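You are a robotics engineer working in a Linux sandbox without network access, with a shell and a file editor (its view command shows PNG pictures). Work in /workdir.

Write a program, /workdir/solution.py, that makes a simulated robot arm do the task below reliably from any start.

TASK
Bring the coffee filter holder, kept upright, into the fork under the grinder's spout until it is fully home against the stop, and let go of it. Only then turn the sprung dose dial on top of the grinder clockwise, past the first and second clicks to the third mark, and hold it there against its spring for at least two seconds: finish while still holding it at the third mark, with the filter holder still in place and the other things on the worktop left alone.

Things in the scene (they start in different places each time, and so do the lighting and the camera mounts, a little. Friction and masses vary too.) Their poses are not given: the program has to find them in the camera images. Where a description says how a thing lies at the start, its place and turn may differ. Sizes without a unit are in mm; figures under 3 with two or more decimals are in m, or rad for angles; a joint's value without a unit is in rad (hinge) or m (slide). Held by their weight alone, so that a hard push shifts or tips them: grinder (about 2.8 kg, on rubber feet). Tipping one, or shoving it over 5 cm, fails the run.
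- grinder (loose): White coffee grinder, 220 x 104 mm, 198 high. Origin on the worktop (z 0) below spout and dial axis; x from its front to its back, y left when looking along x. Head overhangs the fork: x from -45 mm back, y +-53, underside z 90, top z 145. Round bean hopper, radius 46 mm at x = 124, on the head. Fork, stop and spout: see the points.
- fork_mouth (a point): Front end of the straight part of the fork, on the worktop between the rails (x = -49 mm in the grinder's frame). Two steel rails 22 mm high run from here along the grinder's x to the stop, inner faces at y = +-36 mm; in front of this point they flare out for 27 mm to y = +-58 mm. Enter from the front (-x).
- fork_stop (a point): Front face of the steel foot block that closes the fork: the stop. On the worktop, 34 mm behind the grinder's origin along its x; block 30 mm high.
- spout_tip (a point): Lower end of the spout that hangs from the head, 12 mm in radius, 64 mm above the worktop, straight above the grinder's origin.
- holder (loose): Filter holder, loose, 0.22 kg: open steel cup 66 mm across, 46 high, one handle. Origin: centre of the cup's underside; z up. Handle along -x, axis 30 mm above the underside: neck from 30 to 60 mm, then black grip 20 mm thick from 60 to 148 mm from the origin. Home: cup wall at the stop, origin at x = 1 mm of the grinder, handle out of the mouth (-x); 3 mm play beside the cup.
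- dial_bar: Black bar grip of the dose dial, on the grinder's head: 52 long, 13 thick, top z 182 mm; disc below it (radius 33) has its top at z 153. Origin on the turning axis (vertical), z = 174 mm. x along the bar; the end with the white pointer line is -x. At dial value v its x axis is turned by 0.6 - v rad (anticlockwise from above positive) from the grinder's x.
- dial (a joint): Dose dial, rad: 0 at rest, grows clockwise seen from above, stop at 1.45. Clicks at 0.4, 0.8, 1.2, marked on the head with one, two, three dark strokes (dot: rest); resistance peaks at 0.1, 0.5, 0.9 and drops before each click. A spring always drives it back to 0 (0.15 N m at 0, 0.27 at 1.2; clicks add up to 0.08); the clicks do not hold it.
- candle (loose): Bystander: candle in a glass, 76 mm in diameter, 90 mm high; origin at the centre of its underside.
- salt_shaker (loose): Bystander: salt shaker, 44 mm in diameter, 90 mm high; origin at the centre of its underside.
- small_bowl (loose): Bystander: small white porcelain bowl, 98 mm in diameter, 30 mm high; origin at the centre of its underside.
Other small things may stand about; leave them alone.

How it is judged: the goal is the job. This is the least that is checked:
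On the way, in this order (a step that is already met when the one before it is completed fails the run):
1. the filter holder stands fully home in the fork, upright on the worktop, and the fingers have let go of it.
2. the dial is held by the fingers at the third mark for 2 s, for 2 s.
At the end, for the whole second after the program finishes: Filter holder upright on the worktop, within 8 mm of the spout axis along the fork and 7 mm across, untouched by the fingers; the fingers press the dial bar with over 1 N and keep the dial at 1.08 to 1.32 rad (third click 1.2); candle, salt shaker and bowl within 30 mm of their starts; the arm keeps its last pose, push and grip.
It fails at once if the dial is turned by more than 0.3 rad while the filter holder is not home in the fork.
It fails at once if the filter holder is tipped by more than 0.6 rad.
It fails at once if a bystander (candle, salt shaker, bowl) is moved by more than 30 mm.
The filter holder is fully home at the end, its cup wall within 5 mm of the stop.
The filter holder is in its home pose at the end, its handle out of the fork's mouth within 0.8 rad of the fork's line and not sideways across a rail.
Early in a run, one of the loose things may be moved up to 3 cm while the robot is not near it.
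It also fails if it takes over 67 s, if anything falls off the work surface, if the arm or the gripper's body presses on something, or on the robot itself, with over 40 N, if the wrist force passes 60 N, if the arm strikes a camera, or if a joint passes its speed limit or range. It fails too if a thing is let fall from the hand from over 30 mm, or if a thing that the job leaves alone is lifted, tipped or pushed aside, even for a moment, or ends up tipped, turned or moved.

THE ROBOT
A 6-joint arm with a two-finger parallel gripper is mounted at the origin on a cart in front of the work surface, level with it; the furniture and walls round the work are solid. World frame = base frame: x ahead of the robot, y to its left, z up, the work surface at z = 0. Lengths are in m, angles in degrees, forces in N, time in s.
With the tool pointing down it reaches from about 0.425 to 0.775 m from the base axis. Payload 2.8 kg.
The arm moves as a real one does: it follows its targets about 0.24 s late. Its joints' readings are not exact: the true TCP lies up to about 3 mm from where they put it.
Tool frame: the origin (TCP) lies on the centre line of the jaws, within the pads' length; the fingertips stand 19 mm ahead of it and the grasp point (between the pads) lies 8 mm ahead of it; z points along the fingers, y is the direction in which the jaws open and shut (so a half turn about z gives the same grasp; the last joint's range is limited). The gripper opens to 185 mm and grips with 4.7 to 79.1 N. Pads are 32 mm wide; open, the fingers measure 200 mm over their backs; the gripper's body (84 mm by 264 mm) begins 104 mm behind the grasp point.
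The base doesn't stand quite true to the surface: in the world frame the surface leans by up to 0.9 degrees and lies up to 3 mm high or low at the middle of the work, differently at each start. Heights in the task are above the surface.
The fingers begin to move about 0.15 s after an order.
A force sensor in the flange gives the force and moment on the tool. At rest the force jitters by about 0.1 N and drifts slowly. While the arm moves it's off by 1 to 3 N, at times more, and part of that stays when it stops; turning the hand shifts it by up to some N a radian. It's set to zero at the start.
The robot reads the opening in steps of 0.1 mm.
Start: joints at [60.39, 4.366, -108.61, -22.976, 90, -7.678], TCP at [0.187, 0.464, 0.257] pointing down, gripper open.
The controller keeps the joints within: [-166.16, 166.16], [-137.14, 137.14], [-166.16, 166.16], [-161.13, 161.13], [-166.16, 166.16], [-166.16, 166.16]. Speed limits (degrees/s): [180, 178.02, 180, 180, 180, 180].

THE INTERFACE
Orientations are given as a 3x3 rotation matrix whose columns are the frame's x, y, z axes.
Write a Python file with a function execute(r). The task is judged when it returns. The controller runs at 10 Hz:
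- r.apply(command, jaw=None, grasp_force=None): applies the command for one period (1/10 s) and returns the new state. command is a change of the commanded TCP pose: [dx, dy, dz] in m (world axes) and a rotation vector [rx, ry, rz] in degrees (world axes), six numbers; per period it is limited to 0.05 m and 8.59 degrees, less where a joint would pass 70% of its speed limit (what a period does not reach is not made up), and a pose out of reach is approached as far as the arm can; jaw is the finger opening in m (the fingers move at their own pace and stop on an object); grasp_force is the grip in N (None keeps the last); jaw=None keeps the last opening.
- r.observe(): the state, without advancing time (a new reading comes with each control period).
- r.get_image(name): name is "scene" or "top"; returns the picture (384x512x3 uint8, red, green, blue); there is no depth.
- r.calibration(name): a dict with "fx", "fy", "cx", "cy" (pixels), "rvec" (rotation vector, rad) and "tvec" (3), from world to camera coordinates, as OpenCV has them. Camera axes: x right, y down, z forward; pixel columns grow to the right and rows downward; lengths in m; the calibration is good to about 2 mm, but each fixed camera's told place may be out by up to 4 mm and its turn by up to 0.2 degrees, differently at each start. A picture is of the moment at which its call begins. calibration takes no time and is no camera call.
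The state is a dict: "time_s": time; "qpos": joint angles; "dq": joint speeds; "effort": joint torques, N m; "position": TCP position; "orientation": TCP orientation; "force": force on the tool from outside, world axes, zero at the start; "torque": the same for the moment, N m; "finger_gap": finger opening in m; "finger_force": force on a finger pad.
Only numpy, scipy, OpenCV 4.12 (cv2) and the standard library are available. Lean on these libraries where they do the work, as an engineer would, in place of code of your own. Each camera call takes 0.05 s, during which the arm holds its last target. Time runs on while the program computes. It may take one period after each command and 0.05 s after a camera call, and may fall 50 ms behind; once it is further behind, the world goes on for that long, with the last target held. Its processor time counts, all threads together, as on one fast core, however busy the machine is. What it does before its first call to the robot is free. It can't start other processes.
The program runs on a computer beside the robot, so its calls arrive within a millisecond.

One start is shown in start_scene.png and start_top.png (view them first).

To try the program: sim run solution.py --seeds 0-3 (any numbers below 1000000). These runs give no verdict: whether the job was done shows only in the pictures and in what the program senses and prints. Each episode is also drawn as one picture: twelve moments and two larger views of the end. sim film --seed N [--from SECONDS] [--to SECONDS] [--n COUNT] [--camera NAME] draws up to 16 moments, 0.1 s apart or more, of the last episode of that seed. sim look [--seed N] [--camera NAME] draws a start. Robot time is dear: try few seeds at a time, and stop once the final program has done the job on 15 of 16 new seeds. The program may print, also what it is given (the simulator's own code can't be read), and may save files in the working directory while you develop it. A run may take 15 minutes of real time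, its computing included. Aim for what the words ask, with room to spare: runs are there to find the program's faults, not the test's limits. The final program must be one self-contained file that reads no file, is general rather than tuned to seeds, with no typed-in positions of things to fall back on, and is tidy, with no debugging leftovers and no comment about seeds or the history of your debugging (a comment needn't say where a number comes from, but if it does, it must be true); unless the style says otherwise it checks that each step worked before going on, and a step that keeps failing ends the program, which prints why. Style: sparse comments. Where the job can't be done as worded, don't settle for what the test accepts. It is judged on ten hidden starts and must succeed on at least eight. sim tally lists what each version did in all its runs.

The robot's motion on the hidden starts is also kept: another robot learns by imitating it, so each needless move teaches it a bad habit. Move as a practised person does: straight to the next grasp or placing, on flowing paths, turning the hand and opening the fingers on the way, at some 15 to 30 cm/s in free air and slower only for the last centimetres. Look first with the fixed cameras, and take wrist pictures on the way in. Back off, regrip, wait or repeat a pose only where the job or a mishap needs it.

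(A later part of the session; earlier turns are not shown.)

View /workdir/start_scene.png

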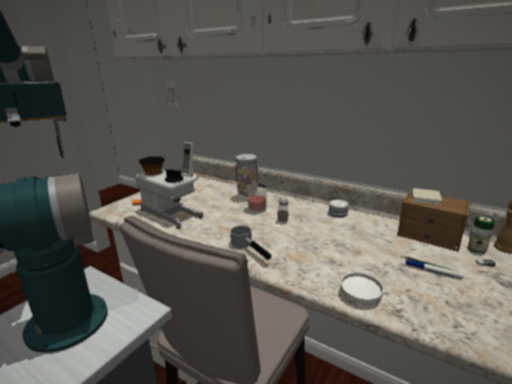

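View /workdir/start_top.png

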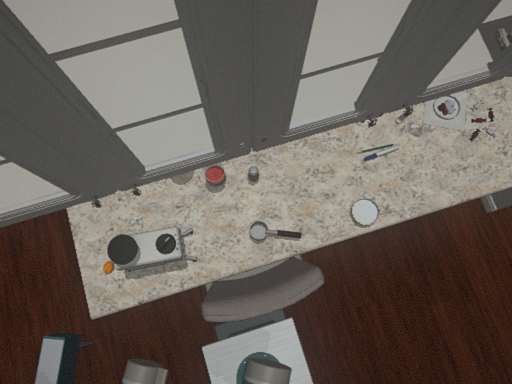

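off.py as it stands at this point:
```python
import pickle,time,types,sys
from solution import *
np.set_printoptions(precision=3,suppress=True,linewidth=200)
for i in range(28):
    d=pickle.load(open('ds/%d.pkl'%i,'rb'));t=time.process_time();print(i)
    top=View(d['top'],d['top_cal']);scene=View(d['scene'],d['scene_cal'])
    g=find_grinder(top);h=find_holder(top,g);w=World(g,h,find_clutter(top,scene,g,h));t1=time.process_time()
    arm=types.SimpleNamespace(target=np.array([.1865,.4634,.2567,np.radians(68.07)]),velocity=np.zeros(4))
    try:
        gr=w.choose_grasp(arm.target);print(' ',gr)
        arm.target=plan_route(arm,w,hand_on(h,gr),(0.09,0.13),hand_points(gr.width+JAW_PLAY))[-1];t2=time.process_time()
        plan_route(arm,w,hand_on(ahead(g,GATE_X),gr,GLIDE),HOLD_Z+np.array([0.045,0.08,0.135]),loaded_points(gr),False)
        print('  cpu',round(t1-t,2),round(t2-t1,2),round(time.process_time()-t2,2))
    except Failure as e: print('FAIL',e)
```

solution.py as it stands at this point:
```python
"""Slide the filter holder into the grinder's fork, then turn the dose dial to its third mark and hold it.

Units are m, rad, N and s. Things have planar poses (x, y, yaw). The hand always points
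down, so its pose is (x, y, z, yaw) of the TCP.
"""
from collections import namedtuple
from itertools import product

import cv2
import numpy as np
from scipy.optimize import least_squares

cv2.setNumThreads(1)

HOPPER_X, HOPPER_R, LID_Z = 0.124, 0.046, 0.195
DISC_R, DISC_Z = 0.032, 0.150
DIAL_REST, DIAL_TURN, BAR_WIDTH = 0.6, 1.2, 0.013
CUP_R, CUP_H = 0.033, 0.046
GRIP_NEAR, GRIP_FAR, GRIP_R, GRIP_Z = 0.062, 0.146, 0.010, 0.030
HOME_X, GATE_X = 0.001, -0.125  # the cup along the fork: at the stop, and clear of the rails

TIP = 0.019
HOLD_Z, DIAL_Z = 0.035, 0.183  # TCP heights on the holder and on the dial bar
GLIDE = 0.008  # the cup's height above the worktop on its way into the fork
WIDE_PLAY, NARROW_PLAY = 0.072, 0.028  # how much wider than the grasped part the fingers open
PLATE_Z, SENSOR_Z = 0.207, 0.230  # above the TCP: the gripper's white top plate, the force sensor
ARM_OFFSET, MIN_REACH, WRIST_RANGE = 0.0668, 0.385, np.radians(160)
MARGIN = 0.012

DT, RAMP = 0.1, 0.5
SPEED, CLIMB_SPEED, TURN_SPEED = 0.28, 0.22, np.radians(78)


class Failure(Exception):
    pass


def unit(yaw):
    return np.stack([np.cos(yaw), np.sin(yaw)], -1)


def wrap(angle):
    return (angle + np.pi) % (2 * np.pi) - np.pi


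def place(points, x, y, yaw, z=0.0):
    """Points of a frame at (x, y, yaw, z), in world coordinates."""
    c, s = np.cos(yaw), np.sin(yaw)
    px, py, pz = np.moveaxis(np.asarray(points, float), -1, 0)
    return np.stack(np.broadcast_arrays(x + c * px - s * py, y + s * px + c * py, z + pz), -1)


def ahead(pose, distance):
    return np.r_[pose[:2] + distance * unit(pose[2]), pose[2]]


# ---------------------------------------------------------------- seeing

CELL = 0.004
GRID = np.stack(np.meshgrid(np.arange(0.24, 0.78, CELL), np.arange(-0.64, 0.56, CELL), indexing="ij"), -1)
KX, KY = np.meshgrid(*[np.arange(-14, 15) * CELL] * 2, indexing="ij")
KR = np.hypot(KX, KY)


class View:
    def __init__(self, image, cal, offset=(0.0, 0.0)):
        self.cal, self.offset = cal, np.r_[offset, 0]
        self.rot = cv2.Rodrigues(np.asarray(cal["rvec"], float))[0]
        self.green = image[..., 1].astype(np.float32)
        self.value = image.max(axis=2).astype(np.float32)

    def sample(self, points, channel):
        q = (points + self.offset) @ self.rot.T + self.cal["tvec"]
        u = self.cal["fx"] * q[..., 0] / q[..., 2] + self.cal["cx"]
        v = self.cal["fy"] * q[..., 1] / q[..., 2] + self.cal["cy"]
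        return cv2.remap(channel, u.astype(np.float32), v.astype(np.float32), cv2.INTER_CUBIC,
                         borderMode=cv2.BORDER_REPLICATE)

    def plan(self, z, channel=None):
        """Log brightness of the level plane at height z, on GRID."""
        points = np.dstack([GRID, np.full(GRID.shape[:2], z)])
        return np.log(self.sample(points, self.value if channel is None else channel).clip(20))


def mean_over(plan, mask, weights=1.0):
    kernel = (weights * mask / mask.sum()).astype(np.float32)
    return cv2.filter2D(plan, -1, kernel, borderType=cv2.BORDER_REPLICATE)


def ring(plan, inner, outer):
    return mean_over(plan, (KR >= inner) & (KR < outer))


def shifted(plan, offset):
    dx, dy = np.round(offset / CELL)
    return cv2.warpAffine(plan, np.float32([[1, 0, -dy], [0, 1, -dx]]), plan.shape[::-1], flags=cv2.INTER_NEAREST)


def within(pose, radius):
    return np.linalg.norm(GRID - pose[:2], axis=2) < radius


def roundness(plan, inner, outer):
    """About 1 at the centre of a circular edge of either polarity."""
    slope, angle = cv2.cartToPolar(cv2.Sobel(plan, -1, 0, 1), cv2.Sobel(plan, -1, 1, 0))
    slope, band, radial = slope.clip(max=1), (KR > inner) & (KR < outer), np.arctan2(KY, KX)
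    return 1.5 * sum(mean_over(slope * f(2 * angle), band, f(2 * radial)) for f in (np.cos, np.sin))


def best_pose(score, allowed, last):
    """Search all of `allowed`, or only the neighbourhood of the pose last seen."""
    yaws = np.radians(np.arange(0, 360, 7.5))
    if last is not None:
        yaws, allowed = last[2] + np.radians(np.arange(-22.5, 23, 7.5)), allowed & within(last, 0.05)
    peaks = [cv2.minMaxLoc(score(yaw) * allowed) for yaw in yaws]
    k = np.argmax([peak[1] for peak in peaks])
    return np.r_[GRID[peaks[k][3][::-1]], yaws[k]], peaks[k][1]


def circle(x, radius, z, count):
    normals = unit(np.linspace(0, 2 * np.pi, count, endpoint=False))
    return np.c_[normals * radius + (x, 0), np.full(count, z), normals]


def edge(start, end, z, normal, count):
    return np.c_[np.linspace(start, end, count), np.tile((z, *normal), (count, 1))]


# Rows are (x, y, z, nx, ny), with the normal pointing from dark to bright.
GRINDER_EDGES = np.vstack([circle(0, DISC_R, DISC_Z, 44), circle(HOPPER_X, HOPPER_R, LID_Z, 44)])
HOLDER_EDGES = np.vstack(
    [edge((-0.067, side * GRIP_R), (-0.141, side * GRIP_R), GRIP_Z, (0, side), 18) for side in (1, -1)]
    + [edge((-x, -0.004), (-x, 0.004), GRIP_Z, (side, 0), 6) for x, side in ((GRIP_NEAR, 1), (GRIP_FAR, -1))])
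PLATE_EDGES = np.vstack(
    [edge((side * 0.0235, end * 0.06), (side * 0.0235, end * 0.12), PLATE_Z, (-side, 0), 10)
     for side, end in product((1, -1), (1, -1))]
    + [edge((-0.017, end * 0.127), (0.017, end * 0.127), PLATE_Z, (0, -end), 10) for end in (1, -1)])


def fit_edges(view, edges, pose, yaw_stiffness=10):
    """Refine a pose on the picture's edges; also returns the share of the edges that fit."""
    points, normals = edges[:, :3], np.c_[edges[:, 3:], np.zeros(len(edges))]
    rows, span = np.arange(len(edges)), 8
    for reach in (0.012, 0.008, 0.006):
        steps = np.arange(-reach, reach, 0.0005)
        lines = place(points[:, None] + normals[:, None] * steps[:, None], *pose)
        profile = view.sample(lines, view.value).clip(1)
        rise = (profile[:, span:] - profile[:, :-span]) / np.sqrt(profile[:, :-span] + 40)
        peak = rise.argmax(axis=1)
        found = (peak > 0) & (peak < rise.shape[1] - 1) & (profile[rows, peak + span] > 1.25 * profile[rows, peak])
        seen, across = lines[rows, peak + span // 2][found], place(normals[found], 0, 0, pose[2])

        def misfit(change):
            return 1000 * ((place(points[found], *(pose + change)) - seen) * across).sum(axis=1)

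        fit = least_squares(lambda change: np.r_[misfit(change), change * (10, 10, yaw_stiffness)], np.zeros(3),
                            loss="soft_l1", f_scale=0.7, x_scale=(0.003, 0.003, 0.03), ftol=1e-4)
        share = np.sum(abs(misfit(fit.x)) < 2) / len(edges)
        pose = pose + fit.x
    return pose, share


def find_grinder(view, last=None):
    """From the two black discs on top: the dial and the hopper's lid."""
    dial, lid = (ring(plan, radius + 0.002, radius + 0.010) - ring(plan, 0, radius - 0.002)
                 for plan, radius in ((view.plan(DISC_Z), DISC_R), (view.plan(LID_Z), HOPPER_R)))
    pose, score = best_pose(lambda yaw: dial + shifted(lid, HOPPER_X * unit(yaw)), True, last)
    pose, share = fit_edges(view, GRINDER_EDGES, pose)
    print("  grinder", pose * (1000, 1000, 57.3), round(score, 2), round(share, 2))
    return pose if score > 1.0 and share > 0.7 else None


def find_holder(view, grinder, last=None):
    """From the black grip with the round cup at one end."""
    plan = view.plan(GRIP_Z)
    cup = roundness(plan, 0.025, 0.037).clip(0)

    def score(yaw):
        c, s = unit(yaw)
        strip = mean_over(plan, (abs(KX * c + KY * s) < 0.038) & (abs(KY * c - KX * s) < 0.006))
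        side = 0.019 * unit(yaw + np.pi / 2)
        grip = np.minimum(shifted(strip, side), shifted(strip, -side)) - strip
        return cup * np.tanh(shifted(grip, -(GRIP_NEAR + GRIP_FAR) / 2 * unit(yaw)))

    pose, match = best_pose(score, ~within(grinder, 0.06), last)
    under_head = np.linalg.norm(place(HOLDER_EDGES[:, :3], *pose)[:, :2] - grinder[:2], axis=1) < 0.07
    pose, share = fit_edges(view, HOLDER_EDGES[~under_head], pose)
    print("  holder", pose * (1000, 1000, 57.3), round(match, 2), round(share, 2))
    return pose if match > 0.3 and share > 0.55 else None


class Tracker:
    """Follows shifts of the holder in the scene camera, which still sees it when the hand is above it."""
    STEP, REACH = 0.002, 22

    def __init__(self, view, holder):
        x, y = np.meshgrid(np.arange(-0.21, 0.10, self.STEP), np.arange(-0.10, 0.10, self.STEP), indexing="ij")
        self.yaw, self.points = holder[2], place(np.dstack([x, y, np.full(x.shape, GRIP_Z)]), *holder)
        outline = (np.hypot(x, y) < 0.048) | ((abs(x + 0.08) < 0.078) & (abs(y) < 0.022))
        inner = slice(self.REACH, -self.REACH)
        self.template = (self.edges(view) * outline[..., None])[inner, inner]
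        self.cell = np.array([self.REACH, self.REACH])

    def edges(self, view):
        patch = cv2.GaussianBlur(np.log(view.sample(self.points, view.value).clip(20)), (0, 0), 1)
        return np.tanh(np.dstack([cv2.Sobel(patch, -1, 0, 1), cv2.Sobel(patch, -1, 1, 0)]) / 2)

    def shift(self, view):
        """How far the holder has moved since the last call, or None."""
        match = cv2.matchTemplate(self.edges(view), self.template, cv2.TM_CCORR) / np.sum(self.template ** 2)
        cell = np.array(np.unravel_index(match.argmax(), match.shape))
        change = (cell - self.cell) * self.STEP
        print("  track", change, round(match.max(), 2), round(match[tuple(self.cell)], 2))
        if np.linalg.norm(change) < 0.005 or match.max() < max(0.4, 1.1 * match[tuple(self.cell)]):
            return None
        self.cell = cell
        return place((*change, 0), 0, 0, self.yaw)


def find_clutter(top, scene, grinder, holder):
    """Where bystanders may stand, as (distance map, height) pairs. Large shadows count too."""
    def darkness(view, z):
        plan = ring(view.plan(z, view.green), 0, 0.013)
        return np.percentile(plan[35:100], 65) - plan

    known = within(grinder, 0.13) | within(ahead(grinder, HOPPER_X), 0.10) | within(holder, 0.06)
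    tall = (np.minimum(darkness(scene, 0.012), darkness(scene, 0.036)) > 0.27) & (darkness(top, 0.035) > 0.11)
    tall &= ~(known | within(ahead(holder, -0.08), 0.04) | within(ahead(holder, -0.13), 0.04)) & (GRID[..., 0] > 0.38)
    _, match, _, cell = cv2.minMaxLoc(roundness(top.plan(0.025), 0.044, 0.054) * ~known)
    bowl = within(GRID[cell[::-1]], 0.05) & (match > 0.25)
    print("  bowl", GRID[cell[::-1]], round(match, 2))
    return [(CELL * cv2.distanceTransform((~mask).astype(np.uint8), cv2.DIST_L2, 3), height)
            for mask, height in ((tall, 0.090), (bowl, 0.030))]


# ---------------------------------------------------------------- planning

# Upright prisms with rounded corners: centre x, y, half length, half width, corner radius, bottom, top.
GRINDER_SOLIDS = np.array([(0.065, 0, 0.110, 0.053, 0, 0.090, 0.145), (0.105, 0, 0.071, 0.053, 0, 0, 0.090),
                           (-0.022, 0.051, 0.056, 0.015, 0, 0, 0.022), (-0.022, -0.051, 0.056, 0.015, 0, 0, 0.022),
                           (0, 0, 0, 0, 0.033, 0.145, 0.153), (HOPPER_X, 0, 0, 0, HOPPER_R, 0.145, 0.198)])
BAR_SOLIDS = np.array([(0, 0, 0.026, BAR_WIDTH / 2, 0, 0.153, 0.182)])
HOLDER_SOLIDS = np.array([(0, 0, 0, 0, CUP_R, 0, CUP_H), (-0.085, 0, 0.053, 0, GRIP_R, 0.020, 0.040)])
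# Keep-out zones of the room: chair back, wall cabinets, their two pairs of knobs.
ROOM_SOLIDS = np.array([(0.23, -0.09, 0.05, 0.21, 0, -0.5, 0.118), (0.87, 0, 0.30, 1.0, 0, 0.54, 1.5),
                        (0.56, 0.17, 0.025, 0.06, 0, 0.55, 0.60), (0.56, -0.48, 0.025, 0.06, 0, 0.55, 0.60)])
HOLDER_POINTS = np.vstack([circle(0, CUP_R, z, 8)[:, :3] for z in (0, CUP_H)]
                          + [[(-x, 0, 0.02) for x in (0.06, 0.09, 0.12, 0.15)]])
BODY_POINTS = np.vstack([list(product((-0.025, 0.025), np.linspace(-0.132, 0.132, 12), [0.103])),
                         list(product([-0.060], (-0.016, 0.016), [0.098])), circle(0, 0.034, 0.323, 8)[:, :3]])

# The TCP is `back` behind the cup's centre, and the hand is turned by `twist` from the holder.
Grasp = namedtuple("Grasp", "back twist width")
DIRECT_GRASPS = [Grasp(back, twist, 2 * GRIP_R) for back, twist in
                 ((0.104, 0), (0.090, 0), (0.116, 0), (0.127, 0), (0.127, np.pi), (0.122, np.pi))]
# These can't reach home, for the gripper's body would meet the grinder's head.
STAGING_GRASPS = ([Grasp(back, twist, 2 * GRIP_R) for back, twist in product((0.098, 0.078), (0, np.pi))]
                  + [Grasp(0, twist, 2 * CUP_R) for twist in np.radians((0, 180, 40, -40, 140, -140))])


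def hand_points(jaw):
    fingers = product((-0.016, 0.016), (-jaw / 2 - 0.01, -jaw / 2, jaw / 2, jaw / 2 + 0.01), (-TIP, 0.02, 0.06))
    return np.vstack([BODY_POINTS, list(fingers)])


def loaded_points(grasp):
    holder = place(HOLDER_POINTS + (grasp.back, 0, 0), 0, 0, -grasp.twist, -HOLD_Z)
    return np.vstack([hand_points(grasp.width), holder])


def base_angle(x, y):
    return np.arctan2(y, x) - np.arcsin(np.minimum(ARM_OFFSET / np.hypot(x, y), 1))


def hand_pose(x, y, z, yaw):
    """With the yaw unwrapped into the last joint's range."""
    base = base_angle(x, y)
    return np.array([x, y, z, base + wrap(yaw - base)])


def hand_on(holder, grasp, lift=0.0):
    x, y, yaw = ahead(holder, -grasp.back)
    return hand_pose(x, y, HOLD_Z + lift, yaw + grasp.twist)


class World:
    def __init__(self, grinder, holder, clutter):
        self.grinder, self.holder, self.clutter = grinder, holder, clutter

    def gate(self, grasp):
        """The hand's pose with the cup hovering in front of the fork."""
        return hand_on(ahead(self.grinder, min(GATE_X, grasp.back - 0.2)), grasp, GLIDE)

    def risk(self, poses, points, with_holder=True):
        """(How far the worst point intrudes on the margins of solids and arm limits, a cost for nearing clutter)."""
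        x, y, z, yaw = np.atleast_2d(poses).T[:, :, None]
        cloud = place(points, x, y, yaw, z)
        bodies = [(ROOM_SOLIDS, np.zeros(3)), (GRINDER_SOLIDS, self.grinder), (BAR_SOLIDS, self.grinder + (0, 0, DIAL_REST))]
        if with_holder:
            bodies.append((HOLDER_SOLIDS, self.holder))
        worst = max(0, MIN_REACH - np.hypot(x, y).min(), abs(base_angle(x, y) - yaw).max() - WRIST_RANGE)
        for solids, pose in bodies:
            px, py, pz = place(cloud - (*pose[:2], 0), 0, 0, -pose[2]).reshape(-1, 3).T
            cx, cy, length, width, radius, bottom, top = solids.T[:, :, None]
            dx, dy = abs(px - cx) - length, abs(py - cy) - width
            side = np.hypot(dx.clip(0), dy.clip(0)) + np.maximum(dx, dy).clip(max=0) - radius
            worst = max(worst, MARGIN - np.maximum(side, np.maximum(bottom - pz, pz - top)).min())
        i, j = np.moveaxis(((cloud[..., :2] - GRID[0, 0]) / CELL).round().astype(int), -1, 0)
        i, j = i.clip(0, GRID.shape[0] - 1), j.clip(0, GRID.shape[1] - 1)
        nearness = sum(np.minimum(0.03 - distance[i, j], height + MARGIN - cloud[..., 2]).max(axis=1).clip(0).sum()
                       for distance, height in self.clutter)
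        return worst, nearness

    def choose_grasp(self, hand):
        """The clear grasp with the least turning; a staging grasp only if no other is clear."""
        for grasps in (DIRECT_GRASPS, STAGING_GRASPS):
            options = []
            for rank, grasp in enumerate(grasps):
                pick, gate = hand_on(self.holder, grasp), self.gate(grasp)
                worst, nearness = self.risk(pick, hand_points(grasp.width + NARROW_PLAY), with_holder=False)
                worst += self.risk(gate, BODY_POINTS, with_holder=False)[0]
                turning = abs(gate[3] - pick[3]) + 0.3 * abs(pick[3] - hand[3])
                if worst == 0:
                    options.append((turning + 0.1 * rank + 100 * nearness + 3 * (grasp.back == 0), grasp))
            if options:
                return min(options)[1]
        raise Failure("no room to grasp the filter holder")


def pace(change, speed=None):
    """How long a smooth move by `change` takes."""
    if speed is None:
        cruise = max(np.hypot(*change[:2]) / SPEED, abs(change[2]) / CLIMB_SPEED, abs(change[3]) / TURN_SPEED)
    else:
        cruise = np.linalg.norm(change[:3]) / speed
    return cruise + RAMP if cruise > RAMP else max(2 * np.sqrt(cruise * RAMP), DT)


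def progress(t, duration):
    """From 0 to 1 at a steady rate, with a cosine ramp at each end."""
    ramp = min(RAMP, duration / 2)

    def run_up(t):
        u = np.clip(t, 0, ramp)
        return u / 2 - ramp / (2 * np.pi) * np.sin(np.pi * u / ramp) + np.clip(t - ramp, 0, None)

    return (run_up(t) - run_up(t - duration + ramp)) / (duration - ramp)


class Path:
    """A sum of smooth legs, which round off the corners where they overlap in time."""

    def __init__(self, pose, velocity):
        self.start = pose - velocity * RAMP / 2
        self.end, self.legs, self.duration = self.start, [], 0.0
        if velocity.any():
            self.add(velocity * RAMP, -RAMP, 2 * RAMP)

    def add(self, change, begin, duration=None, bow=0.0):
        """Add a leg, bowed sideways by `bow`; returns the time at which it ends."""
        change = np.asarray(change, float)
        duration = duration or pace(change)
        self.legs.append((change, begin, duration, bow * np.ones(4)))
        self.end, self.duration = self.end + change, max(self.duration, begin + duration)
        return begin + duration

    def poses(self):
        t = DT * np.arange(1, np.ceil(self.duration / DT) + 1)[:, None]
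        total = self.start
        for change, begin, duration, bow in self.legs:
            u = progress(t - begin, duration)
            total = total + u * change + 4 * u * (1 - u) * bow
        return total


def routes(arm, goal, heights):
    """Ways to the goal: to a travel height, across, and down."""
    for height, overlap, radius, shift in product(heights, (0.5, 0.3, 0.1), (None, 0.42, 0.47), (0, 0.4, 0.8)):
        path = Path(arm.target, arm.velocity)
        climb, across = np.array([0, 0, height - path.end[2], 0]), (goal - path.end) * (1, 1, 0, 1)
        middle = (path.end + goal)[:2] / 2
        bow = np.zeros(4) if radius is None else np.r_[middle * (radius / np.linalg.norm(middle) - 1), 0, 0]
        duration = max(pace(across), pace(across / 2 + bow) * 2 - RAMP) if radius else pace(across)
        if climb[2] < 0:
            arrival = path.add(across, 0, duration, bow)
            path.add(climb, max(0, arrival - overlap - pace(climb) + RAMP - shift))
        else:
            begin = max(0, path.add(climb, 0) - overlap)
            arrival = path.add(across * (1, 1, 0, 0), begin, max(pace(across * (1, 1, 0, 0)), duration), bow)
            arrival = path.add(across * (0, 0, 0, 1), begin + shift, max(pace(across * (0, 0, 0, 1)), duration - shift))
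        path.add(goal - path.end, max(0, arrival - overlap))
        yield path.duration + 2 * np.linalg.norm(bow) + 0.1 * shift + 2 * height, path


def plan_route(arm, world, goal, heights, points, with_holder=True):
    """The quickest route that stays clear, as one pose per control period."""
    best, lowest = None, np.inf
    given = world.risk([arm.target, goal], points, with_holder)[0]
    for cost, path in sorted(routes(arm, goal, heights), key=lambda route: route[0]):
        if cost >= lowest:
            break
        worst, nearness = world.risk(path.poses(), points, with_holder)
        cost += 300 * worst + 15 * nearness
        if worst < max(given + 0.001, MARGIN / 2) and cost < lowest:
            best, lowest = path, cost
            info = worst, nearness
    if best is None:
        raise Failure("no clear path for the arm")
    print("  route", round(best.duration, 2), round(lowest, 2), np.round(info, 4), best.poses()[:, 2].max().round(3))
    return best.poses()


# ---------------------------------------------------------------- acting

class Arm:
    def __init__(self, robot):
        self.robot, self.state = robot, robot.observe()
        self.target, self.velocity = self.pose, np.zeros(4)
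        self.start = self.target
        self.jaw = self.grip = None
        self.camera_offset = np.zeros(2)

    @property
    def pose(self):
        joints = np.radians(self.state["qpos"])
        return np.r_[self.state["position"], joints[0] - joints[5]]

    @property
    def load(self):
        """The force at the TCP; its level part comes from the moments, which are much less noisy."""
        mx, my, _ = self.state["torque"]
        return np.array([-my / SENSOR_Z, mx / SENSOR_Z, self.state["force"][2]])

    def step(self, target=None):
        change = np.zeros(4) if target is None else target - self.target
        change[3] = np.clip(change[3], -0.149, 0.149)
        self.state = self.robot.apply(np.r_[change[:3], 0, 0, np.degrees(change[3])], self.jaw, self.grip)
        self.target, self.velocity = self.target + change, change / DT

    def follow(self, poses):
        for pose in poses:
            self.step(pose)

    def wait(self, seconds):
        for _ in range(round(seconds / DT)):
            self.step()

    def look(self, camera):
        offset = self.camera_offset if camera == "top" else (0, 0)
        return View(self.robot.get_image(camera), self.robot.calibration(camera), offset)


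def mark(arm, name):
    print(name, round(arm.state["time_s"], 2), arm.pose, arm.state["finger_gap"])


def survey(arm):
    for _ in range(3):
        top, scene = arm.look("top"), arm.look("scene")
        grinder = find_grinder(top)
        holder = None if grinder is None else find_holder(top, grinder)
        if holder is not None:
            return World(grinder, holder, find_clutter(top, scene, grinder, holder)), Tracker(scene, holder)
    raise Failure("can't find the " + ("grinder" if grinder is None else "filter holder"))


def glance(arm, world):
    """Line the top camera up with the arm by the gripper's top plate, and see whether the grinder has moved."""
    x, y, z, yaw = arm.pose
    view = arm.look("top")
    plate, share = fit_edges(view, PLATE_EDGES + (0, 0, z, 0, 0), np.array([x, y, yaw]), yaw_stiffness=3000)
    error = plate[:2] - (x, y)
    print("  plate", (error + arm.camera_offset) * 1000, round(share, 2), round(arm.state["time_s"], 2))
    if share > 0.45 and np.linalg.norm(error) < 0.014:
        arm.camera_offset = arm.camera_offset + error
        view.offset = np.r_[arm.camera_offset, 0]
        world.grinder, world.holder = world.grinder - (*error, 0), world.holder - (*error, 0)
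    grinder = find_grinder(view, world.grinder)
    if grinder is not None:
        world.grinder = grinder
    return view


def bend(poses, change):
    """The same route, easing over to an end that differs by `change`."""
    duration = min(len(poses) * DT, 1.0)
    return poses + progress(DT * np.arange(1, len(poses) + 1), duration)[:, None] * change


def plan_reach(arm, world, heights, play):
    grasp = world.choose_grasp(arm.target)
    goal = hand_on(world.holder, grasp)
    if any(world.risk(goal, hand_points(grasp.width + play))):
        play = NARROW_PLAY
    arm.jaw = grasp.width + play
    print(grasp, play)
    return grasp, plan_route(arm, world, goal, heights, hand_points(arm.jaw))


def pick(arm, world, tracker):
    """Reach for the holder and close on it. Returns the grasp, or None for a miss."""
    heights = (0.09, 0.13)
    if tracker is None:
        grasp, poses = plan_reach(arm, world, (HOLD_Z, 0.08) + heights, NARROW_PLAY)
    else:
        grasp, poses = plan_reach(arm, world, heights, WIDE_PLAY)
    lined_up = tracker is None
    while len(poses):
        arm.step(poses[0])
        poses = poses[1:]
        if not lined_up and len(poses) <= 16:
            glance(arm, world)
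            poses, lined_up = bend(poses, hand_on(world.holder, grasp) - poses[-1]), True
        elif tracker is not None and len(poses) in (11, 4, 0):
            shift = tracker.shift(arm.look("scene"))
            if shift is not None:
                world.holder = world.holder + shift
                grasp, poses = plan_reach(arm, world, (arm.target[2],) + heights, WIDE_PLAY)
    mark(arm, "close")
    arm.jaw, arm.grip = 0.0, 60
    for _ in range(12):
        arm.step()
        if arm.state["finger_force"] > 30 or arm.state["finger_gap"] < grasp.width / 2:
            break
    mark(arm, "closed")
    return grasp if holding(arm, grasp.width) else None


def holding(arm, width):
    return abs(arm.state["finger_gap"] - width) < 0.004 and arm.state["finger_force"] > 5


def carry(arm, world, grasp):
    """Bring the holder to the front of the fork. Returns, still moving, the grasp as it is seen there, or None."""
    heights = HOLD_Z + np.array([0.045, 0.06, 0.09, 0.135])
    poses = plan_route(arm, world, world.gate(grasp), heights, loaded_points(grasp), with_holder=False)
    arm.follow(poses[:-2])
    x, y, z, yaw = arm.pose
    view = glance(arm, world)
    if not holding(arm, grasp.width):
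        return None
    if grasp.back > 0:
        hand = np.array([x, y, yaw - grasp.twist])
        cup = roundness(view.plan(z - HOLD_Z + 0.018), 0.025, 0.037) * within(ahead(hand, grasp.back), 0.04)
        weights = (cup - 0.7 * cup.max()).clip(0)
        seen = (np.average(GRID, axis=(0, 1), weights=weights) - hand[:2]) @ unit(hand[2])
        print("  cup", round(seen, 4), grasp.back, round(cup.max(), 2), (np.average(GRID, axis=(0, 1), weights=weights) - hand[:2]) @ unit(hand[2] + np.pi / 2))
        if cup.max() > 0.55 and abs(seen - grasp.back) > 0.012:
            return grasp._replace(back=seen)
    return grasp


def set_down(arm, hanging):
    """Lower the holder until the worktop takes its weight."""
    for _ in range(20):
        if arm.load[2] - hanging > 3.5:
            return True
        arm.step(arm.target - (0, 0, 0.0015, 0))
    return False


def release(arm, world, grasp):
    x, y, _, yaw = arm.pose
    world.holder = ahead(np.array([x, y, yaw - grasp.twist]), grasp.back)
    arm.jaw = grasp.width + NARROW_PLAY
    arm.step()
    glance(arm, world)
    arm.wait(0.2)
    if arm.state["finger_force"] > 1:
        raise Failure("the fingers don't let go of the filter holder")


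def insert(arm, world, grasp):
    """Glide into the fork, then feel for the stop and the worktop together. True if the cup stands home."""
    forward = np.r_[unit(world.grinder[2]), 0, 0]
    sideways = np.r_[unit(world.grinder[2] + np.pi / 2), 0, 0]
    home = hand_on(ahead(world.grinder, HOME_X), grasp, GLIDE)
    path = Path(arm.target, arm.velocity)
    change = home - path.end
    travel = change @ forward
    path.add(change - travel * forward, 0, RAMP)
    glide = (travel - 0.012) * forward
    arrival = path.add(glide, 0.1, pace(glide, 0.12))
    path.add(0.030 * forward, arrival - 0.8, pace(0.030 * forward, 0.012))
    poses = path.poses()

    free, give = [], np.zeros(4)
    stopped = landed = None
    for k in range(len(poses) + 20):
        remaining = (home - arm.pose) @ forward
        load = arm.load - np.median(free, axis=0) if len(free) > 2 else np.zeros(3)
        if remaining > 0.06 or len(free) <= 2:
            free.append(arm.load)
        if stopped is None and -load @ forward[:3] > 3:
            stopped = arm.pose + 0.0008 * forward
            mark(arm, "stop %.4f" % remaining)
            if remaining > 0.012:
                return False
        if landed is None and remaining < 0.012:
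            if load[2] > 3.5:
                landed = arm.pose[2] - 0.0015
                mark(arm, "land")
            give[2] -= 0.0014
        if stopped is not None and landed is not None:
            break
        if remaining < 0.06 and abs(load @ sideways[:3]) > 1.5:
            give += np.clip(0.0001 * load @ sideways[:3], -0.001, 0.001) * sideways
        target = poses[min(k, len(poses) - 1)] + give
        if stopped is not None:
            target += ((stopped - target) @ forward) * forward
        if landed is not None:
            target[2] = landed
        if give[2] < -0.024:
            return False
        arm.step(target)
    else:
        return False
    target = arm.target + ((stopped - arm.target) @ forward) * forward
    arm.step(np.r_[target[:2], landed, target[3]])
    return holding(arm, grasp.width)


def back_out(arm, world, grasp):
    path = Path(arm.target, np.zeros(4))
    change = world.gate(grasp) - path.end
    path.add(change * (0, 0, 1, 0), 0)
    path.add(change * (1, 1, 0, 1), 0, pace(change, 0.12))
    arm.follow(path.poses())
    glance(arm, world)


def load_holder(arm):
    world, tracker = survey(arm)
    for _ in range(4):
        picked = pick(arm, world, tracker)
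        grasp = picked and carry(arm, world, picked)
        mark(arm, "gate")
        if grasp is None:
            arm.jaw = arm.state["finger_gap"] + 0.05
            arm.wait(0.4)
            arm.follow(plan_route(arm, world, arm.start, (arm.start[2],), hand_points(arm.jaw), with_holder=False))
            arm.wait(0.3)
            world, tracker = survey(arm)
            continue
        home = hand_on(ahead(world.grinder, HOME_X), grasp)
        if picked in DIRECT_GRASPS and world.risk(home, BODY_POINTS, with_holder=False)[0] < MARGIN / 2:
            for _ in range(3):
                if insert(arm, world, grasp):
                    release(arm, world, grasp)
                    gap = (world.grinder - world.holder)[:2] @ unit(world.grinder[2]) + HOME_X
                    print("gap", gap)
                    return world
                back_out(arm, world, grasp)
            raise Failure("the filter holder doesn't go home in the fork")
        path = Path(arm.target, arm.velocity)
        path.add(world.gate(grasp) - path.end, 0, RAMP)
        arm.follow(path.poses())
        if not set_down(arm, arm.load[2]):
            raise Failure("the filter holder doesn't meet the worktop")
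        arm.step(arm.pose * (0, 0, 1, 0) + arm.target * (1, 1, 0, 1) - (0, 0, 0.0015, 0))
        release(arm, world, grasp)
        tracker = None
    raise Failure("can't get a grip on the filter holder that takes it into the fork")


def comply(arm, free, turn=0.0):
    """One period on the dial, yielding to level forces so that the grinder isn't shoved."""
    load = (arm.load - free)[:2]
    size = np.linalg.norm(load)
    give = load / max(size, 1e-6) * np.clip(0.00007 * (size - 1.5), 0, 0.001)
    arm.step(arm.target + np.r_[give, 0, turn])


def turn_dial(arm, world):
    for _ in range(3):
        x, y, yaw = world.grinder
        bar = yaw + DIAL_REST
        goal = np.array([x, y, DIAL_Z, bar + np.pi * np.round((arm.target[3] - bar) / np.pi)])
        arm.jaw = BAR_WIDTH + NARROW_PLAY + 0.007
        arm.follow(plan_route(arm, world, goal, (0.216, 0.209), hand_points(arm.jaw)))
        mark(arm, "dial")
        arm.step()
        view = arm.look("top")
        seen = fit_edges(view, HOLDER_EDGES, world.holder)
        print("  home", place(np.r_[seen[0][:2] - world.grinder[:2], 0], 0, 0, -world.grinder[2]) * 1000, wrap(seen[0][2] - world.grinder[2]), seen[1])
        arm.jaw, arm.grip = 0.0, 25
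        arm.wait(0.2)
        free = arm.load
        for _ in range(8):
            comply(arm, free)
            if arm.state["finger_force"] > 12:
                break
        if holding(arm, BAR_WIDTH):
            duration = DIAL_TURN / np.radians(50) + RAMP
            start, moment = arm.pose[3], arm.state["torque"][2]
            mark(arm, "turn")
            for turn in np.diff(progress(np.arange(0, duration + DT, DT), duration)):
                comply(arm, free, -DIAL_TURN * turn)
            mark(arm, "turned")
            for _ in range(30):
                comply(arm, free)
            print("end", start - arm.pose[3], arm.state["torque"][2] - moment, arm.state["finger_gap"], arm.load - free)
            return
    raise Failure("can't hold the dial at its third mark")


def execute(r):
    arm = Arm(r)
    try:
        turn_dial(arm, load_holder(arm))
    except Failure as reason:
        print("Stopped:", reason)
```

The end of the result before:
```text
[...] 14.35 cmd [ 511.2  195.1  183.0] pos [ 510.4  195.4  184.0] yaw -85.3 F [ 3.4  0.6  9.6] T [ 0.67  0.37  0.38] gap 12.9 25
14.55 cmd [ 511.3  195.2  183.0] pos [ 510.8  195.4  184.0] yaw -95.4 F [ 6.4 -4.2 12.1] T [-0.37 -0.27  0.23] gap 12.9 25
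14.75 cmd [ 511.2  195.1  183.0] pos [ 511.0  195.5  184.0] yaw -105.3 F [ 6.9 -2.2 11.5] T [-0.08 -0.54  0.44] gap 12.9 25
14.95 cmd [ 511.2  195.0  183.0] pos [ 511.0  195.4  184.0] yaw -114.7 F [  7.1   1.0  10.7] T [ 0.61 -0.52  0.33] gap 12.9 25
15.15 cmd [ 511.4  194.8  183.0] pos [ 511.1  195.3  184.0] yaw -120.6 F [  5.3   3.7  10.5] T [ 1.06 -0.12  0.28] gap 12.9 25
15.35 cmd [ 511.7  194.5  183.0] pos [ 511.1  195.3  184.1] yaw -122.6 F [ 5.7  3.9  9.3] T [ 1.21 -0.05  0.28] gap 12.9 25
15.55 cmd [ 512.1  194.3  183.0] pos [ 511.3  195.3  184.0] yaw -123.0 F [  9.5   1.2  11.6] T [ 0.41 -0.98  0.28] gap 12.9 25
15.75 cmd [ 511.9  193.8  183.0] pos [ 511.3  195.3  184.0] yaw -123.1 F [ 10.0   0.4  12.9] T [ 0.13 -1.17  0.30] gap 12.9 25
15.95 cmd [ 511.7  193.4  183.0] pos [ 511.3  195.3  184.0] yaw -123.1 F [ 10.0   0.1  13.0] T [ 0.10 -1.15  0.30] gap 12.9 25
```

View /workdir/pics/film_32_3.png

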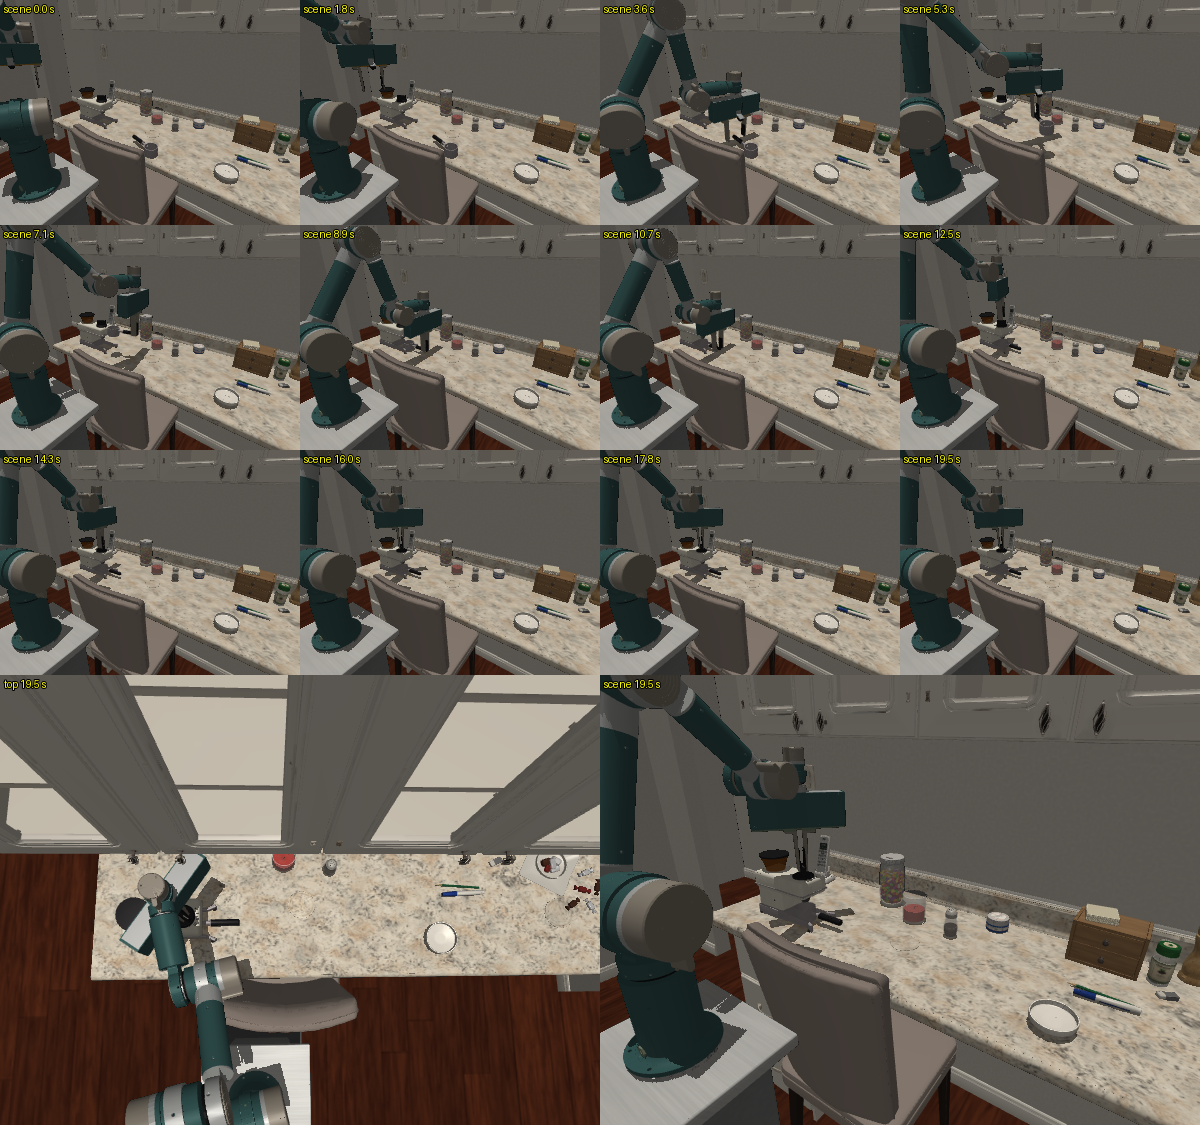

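```bash
cd /workdir; python3 - <<'E'
s=open('solution.py').read()
def rep(a,b):
    global s
    assert s.count(a)==1,a
    s=s.replace(a,b)
def between(a,b,new):
    global s
    i=s.index(a);j=s.index(b,i) if b else len(s)
    s=s[:i]+new+s[j:]
rep('''    def __init__(self, pose, velocity):
        self.start = pose - velocity * RAMP / 2
        self.end, self.legs, self.duration = self.start, [], 0.0
        if velocity.any():
            self.add(velocity * RAMP, -RAMP, 2 * RAMP)
''','''    def __init__(self, pose, velocity=np.zeros(4)):
        self.start = pose - velocity * BRAKING / 2
        self.end, self.legs, self.duration = self.start, [], 0.0
        if velocity.any():
            self.add(velocity * BRAKING, -BRAKING, 2 * BRAKING)
''')
rep('DT, RAMP = 0.1, 0.5','DT, RAMP, BRAKING = 0.1, 0.5, 0.3')
rep('''def find_clutter(''','''def find_holder_in_fork(view, grinder):
    """The holder's pose from its grip alone, or None if too little of that is in view."""
    fits = [fit_edges(view, HOLDER_EDGES, ahead(grinder, HOME_X - gap)) for gap in (0, 0.015, 0.030)]
    pose, share = max(fits, key=lambda fit: fit[1] - 3 * np.linalg.norm((fit[0] - grinder)[:2]))
    print("  home", place(np.r_[pose[:2] - grinder[:2], 0], 0, 0, -grinder[2]) * 1000, wrap(pose[2] - grinder[2]), [round(f[1], 2) for f in fits])
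    return pose if share > 0.7 else None


def find_clutter(''')
rep('''    def gate(self, grasp):''','''    def holder_in_line(self):
        """Whether the holder can go straight into the fork from where it stands."""
        x, y, _ = place((*(self.holder - self.grinder)[:2], 0), 0, 0, -self.grinder[2])
        return -0.21 < x < 0.01 and abs(y) < 0.008 and abs(wrap(self.holder[2] - self.grinder[2])) < 0.1

    def gate(self, grasp):''')
between('def glance(',None,'''def glance(arm, world):
    """Line the top camera up with the arm by the gripper's top plate, and see whether the grinder has moved."""
    x, y, z, yaw = arm.pose
    view = arm.look("top")
    plate, share = fit_edges(view, PLATE_EDGES + (0, 0, z, 0, 0), np.array([x, y, yaw]), yaw_stiffness=3000)
    error = plate[:2] - (x, y)
    print("  plate", (error + arm.camera_offset) * 1000, round(share, 2), round(arm.state["time_s"], 2))
    if share > 0.45 and np.linalg.norm(error) < 0.014:
        arm.camera_offset = arm.camera_offset + error
        view.offset = np.r_[arm.camera_offset, 0]
        world.grinder, world.holder = world.grinder - (*error, 0), world.holder - (*error, 0)
    grinder = find_grinder(view, world.grinder)
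    if grinder is not None:
        world.grinder = grinder


def holding(arm, width):
    return abs(arm.state["finger_gap"] - width) < 0.003 and arm.state["finger_force"] > 5


def plan_reach(arm, world, heights, play):
    grasp = world.choose_grasp(arm.target)
    goal = hand_on(world.holder, grasp)
    if any(world.risk(goal, hand_points(grasp.width + play))):
        play = NARROW_PLAY
    arm.jaw = grasp.width + play
    print(grasp, play)
    return grasp, plan_route(arm, world, goal, heights, hand_points(arm.jaw))


def pick(arm, world, tracker):
    """Reach for the holder and close on it. Returns the grasp, or None for a miss."""
    heights = (0.09, 0.13)
    if tracker is None:
        grasp, poses = plan_reach(arm, world, (arm.target[2], 0.08) + heights, NARROW_PLAY)
    else:
        grasp, poses = plan_reach(arm, world, heights, WIDE_PLAY)
    calibrated = tracker is None
    while len(poses):
        arm.step(poses[0])
        poses = poses[1:]
        if not calibrated and len(poses) <= 16:
            glance(arm, world)
            ease = np.linspace(0, 1, len(poses))[:, None]
            poses, calibrated = poses + ease * (hand_on(world.holder, grasp) - poses[-1]), True
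        elif tracker is not None and len(poses) in (11, 4, 0):
            shift = tracker.shift(arm.look("scene"))
            if shift is not None:
                world.holder = world.holder + shift
                grasp, poses = plan_reach(arm, world, (arm.target[2],) + heights, WIDE_PLAY)
    mark(arm, "close")
    arm.jaw, arm.grip = 0.0, HOLDER_GRIP
    arm.wait(0.2)
    glance(arm, world)
    for _ in range(10):
        arm.step()
        if arm.state["finger_force"] > HOLDER_GRIP / 2 or arm.state["finger_gap"] < grasp.width / 2:
            break
    mark(arm, "closed")
    return grasp if holding(arm, grasp.width) else None


def slide_to_gate(arm, world, grasp):
    path = Path(arm.target)
    change = world.gate(grasp) - path.end
    path.add(change * (0, 0, 1, 0), 0)
    path.add(change * (1, 1, 0, 1), 0.1, pace(change, GLIDE_SPEED))
    return path.poses()


def carry(arm, world, grasp):
    """The route that brings the holder to the front of the fork."""
    if world.holder_in_line():
        return slide_to_gate(arm, world, grasp)
    heights = HOLD_Z + np.array([0.045, 0.06, 0.09, 0.135])
    return plan_route(arm, world, world.gate(grasp), heights, loaded_points(grasp), with_holder=False)


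def set_down(arm):
    """Lower the holder until the worktop takes its weight."""
    hanging = arm.load[2]
    for _ in range(20):
        arm.step(arm.target - (0, 0, LOWERING, 0))
        if arm.load[2] - hanging > LANDING_FORCE:
            arm.step(np.r_[arm.target[:2], arm.pose[2] - LOWERING, arm.target[3]])
            return
    raise Failure("the filter holder doesn't meet the worktop")


def release(arm, world, grasp):
    arm.jaw = grasp.width + NARROW_PLAY
    arm.step()
    glance(arm, world)
    x, y, _, yaw = arm.pose
    world.holder = ahead(np.array([x, y, yaw - grasp.twist]), grasp.back)
    arm.wait(0.2)
    if arm.state["finger_force"] > 1:
        raise Failure("the fingers don't let go of the filter holder")


def insert(arm, world, grasp, approach):
    """Round off the approach into a glide along the fork, feeling for the worktop and the stop. True if both are met."""
    arm.follow(approach[:-2])
    glance(arm, world)
    forward, sideways = (np.r_[unit(world.grinder[2] + turn), 0, 0] for turn in (0, np.pi / 2))
    home = hand_on(ahead(world.grinder, HOME_X), grasp, GLIDE)
    path = Path(approach[-1])
    travel = (home - path.end) @ forward
    correction = home - path.end - travel * forward
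    path.add(correction, 0, max(RAMP, pace(correction)))
    glide, creep = (travel - 0.011) * forward, 0.045 * forward
    arrival = path.add(glide, min(20 * np.linalg.norm(correction[:2]), RAMP), pace(glide, GLIDE_SPEED))
    path.add(creep, arrival - 0.8, pace(creep, CREEP_SPEED))
    poses = path.poses()
    poses[:2] += approach[-2:] - approach[-1]

    free, give = [], np.zeros(4)
    stop = ground = None
    for pose in poses:
        target = pose + give
        if stop is not None:
            target += ((stop - target) @ forward) * forward
        if ground is not None:
            target[2] = ground
        arm.step(target)
        if stop is not None and ground is not None:
            return holding(arm, grasp.width)
        remaining = (home - arm.pose) @ forward
        if remaining > 0.06 or not free:
            free.append(arm.load)
        load = arm.load - np.median(free, axis=0)
        if stop is None and -load @ forward[:3] > (STOP_FORCE if remaining < 0.06 else 2 * STOP_FORCE):
            stop = arm.pose
            mark(arm, "stop %.4f" % remaining)
            if remaining > 0.035:
                break
        if ground is None and remaining < 0.045:
            give[2] -= LOWERING
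            if load[2] > LANDING_FORCE:
                ground = arm.pose[2] - LOWERING
                mark(arm, "land")
        if remaining < 0.06 and abs(load @ sideways[:3]) > 1.5:
            give += np.clip(0.0001 * load @ sideways[:3], -0.001, 0.001) * sideways
        if give[2] < -0.03:
            break
    return False


def start_over(arm, world):
    """Open the hand, clear the cameras' view, and look again."""
    arm.jaw = arm.state["finger_gap"] + NARROW_PLAY + 2 * GRIP_R
    arm.wait(0.4)
    arm.follow(plan_route(arm, world, arm.start, (arm.start[2],), hand_points(arm.jaw), with_holder=False))
    arm.wait(0.3)
    return survey(arm)


def reach_dial(arm, world):
    x, y, yaw = world.grinder
    bar = yaw + DIAL_REST
    goal = np.array([x, y, DIAL_Z, bar + np.pi * np.round((arm.target[3] - bar) / np.pi)])
    arm.jaw = BAR_WIDTH + NARROW_PLAY + 0.007
    arm.follow(plan_route(arm, world, goal, (0.216, 0.209), hand_points(arm.jaw)))
    mark(arm, "dial")


def load_holder(arm):
    """Ends with the holder home and the open fingers astride the dial bar, from where the grip can be seen."""
    world, tracker = survey(arm)
    for _ in range(4):
        grasp = pick(arm, world, tracker)
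        if grasp is None:
            world, tracker = start_over(arm, world)
            continue
        tracker = None
        approach = carry(arm, world, grasp)
        if not grasp.reaches_home:
            arm.follow(approach)
            set_down(arm)
            release(arm, world, grasp)
            continue
        for _ in range(3):
            if insert(arm, world, grasp, approach):
                break
            if not holding(arm, grasp.width):
                raise Failure("the filter holder has slipped from the fingers")
            approach = slide_to_gate(arm, world, grasp)
        else:
            raise Failure("the filter holder doesn't go into the fork")
        release(arm, world, grasp)
        reach_dial(arm, world)
        seen = find_holder_in_fork(arm.look("top"), world.grinder)
        if seen is not None:
            world.holder = seen
        if (ahead(world.grinder, HOME_X) - world.holder)[:2] @ unit(world.grinder[2]) < 0.006:
            return world
    raise Failure("can't get the filter holder home")


def comply(arm, free, turn=0.0):
    """One period on the dial, yielding to forces so that the grinder isn't shoved."""
    load = arm.load - free
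    size = np.linalg.norm(load[:2])
    level = load[:2] / max(size, 1e-6) * np.clip(0.00007 * (size - 1.5), 0, 0.0008)
    vertical = np.sign(load[2]) * np.clip(0.00004 * (abs(load[2]) - 4), 0, 0.0004)
    arm.step(arm.target + np.r_[level, vertical, turn])


def turn_dial(arm, world):
    arm.jaw, arm.grip = 0.0, DIAL_GRIP
    arm.wait(0.3)
    free = arm.load
    for _ in range(8):
        comply(arm, free)
        if arm.state["finger_force"] > DIAL_GRIP / 2:
            break
    if not holding(arm, BAR_WIDTH):
        raise Failure("the fingers haven't closed squarely on the dial bar")
    start = arm.pose[3]
    goal, duration = start - DIAL_TURN - arm.target[3], DIAL_TURN / DIAL_SPEED + RAMP
    mark(arm, "turn")
    for share in np.diff(progress(np.arange(0, duration + 0.4, DT), duration)):
        comply(arm, free, share * goal)
    mark(arm, "turned")
    arm.wait(2.8)
    print("end", start - arm.pose[3], arm.state["torque"][2], arm.state["finger_gap"], arm.load - free)


def execute(r):
    arm = Arm(r)
    try:
        turn_dial(arm, load_holder(arm))
    except Failure as reason:
        print("Stopped:", reason)
''')
rep('''SPEED, CLIMB_SPEED, TURN_SPEED = 0.28, 0.22, np.radians(78)
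''','''SPEED, CLIMB_SPEED, TURN_SPEED = 0.28, 0.22, np.radians(78)
GLIDE_SPEED, CREEP_SPEED, DIAL_SPEED = 0.12, 0.011, np.radians(42)
LOWERING = 0.0015  # per period
HOLDER_GRIP, DIAL_GRIP, STOP_FORCE, LANDING_FORCE = 60, 18, 2.5, 3.2
''')
between('Grasp = namedtuple','def hand_points','''Grasp = namedtuple("Grasp", "back twist width reaches_home")
DIRECT_GRASPS = [Grasp(back, twist, 2 * GRIP_R, True) for back, twist in
                 ((0.104, 0), (0.090, 0), (0.116, 0), (0.127, 0), (0.127, np.pi), (0.122, np.pi))]
# With these the gripper's body would meet the grinder's head, so they only move the holder out for a regrip.
STAGING_GRASPS = ([Grasp(back, twist, 2 * GRIP_R, False) for back, twist in ((0.098, np.pi), (0.078, np.pi), (0.078, 0))]
                  + [Grasp(0, twist, 2 * CUP_R, False) for twist in np.radians((0, 180, 40, -40, 140, -140))])


''')
open('solution.py','w').write(s)
E
cat > off.py <<'E'
import pickle,time,types,sys,io,contextlib
from solution import *
np.set_printoptions(precision=3,suppress=True,linewidth=200)
for i in map(int,sys.argv[1:]):
    d=pickle.load(open('ds/%d.pkl'%i,'rb'));t=time.process_time();print(i)
    top=View(d['top'],d['top_cal']);scene=View(d['scene'],d['scene_cal'])
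    g=find_grinder(top);h=find_holder(top,g);w=World(g,h,find_clutter(top,scene,g,h));t1=time.process_time()
    arm=types.SimpleNamespace(target=np.array([.1865,.4634,.2567,np.radians(68.07)]),velocity=np.zeros(4))
    try:
        gr,p=plan_reach(arm,w,(.09,.13),WIDE_PLAY);arm.target=p[-1]
        carry(arm,w,gr)
        for hh in (.045,.06,.09,.135):
            print('   ',hh,np.array(min((w.risk(p.poses(),loaded_points(gr),False) for c,p in routes(arm,w.gate(gr),[HOLD_Z+hh])))))
    except Failure as e: print('FAIL',e)
E
python3 off.py 0 1 20 24 25 26
```

```text
0
  grinder [471.989   9.145  77.38 ] 2.78 0.99
  holder [ 467.068 -159.904  267.544] 0.82 0.96
  bowl [ 0.488 -0.564] 0.83
Grasp(back=0, twist=np.float64(3.141592653589793), width=0.066, reaches_home=False) 0.072
  route 3.18 3.48 [0. 0.] 0.257
  route 3.16 3.32 [0. 0.] 0.08
    0.045 [0. 0.]
    0.06 [0.002 0.   ]
    0.09 [0.031 0.   ]
    0.135 [0.038 0.   ]
1
  grinder [508.85  191.747  91.056] 2.41 0.95
  holder [ 400.575 -240.999  251.902] 0.91 1.0
  bowl [ 0.456 -0.568] 0.94
Grasp(back=0.127, twist=3.141592653589793, width=0.02, reaches_home=True) 0.072
  route 2.98 3.29 [0. 0.] 0.257
  route 3.75 4.09 [0. 0.] 0.17
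    0.045 [0.    0.077]
    0.06 [0.    0.077]
    0.09 [0.    0.054]
    0.135 [0. 0.]
20
  grinder [415.841  61.889  89.101] 2.41 0.99
  holder [ 388.466 -321.7    260.351] 0.87 1.0
  bowl [ 0.44 -0.52] 1.07
Grasp(back=0.127, twist=3.141592653589793, width=0.02, reaches_home=True) 0.072
  route 3.22 3.59 [0. 0.] 0.257
  route 3.89 4.23 [0. 0.] 0.17
    0.045 [0.027 0.   ]
    0.06 [0.027 0.   ]
    0.09 [0.027 0.   ]
    0.135 [0. 0.]
24
  grinder [489.887  52.168  85.108] 3.06 0.98
  holder [ 434.46  -176.069  260.904] 0.85 0.85
  bowl [ 0.44  -0.516] 1.1
Grasp(back=0.122, twist=3.141592653589793, width=0.02, reaches_home=True) 0.072
  route 3.19 3.45 [0. 0.] 0.257
  route 2.97 3.13 [0. 0.] 0.08
    0.045 [0. 0.]
    0.06 [0. 0.]
    0.09 [0. 0.]
    0.135 [0. 0.]
25
  grinder [434.372  67.452  79.766] 2.72 0.97
  holder [ 524.363 -236.148   99.968] 0.62 0.85
  bowl [ 0.472 -0.58 ] 0.76
Grasp(back=0.127, twist=0, width=0.02, reaches_home=True) 0.072
  route 4.03 4.65 [0.    0.022] 0.257
  route 2.55 6.57 [0.    0.245] 0.17
    0.045 [0.    0.343]
    0.06 [0.    0.362]
    0.09 [0.    0.289]
    0.135 [0.   0.23]
26
  grinder [426.067  36.401  85.549] 1.79 0.99
  holder [ 496.626 -322.704  296.796] 0.69 1.0
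  bowl [ 0.428 -0.572] 0.78
Grasp(back=0.104, twist=0, width=0.02, reaches_home=True) 0.072
  route 3.42 3.77 [0. 0.] 0.257
  route 3.6 4.11 [0.    0.011] 0.17
    0.045 [0.    0.199]
    0.06 [0.  0.2]
    0.09 [0.   0.11]
    0.135 [0.    0.011]
```

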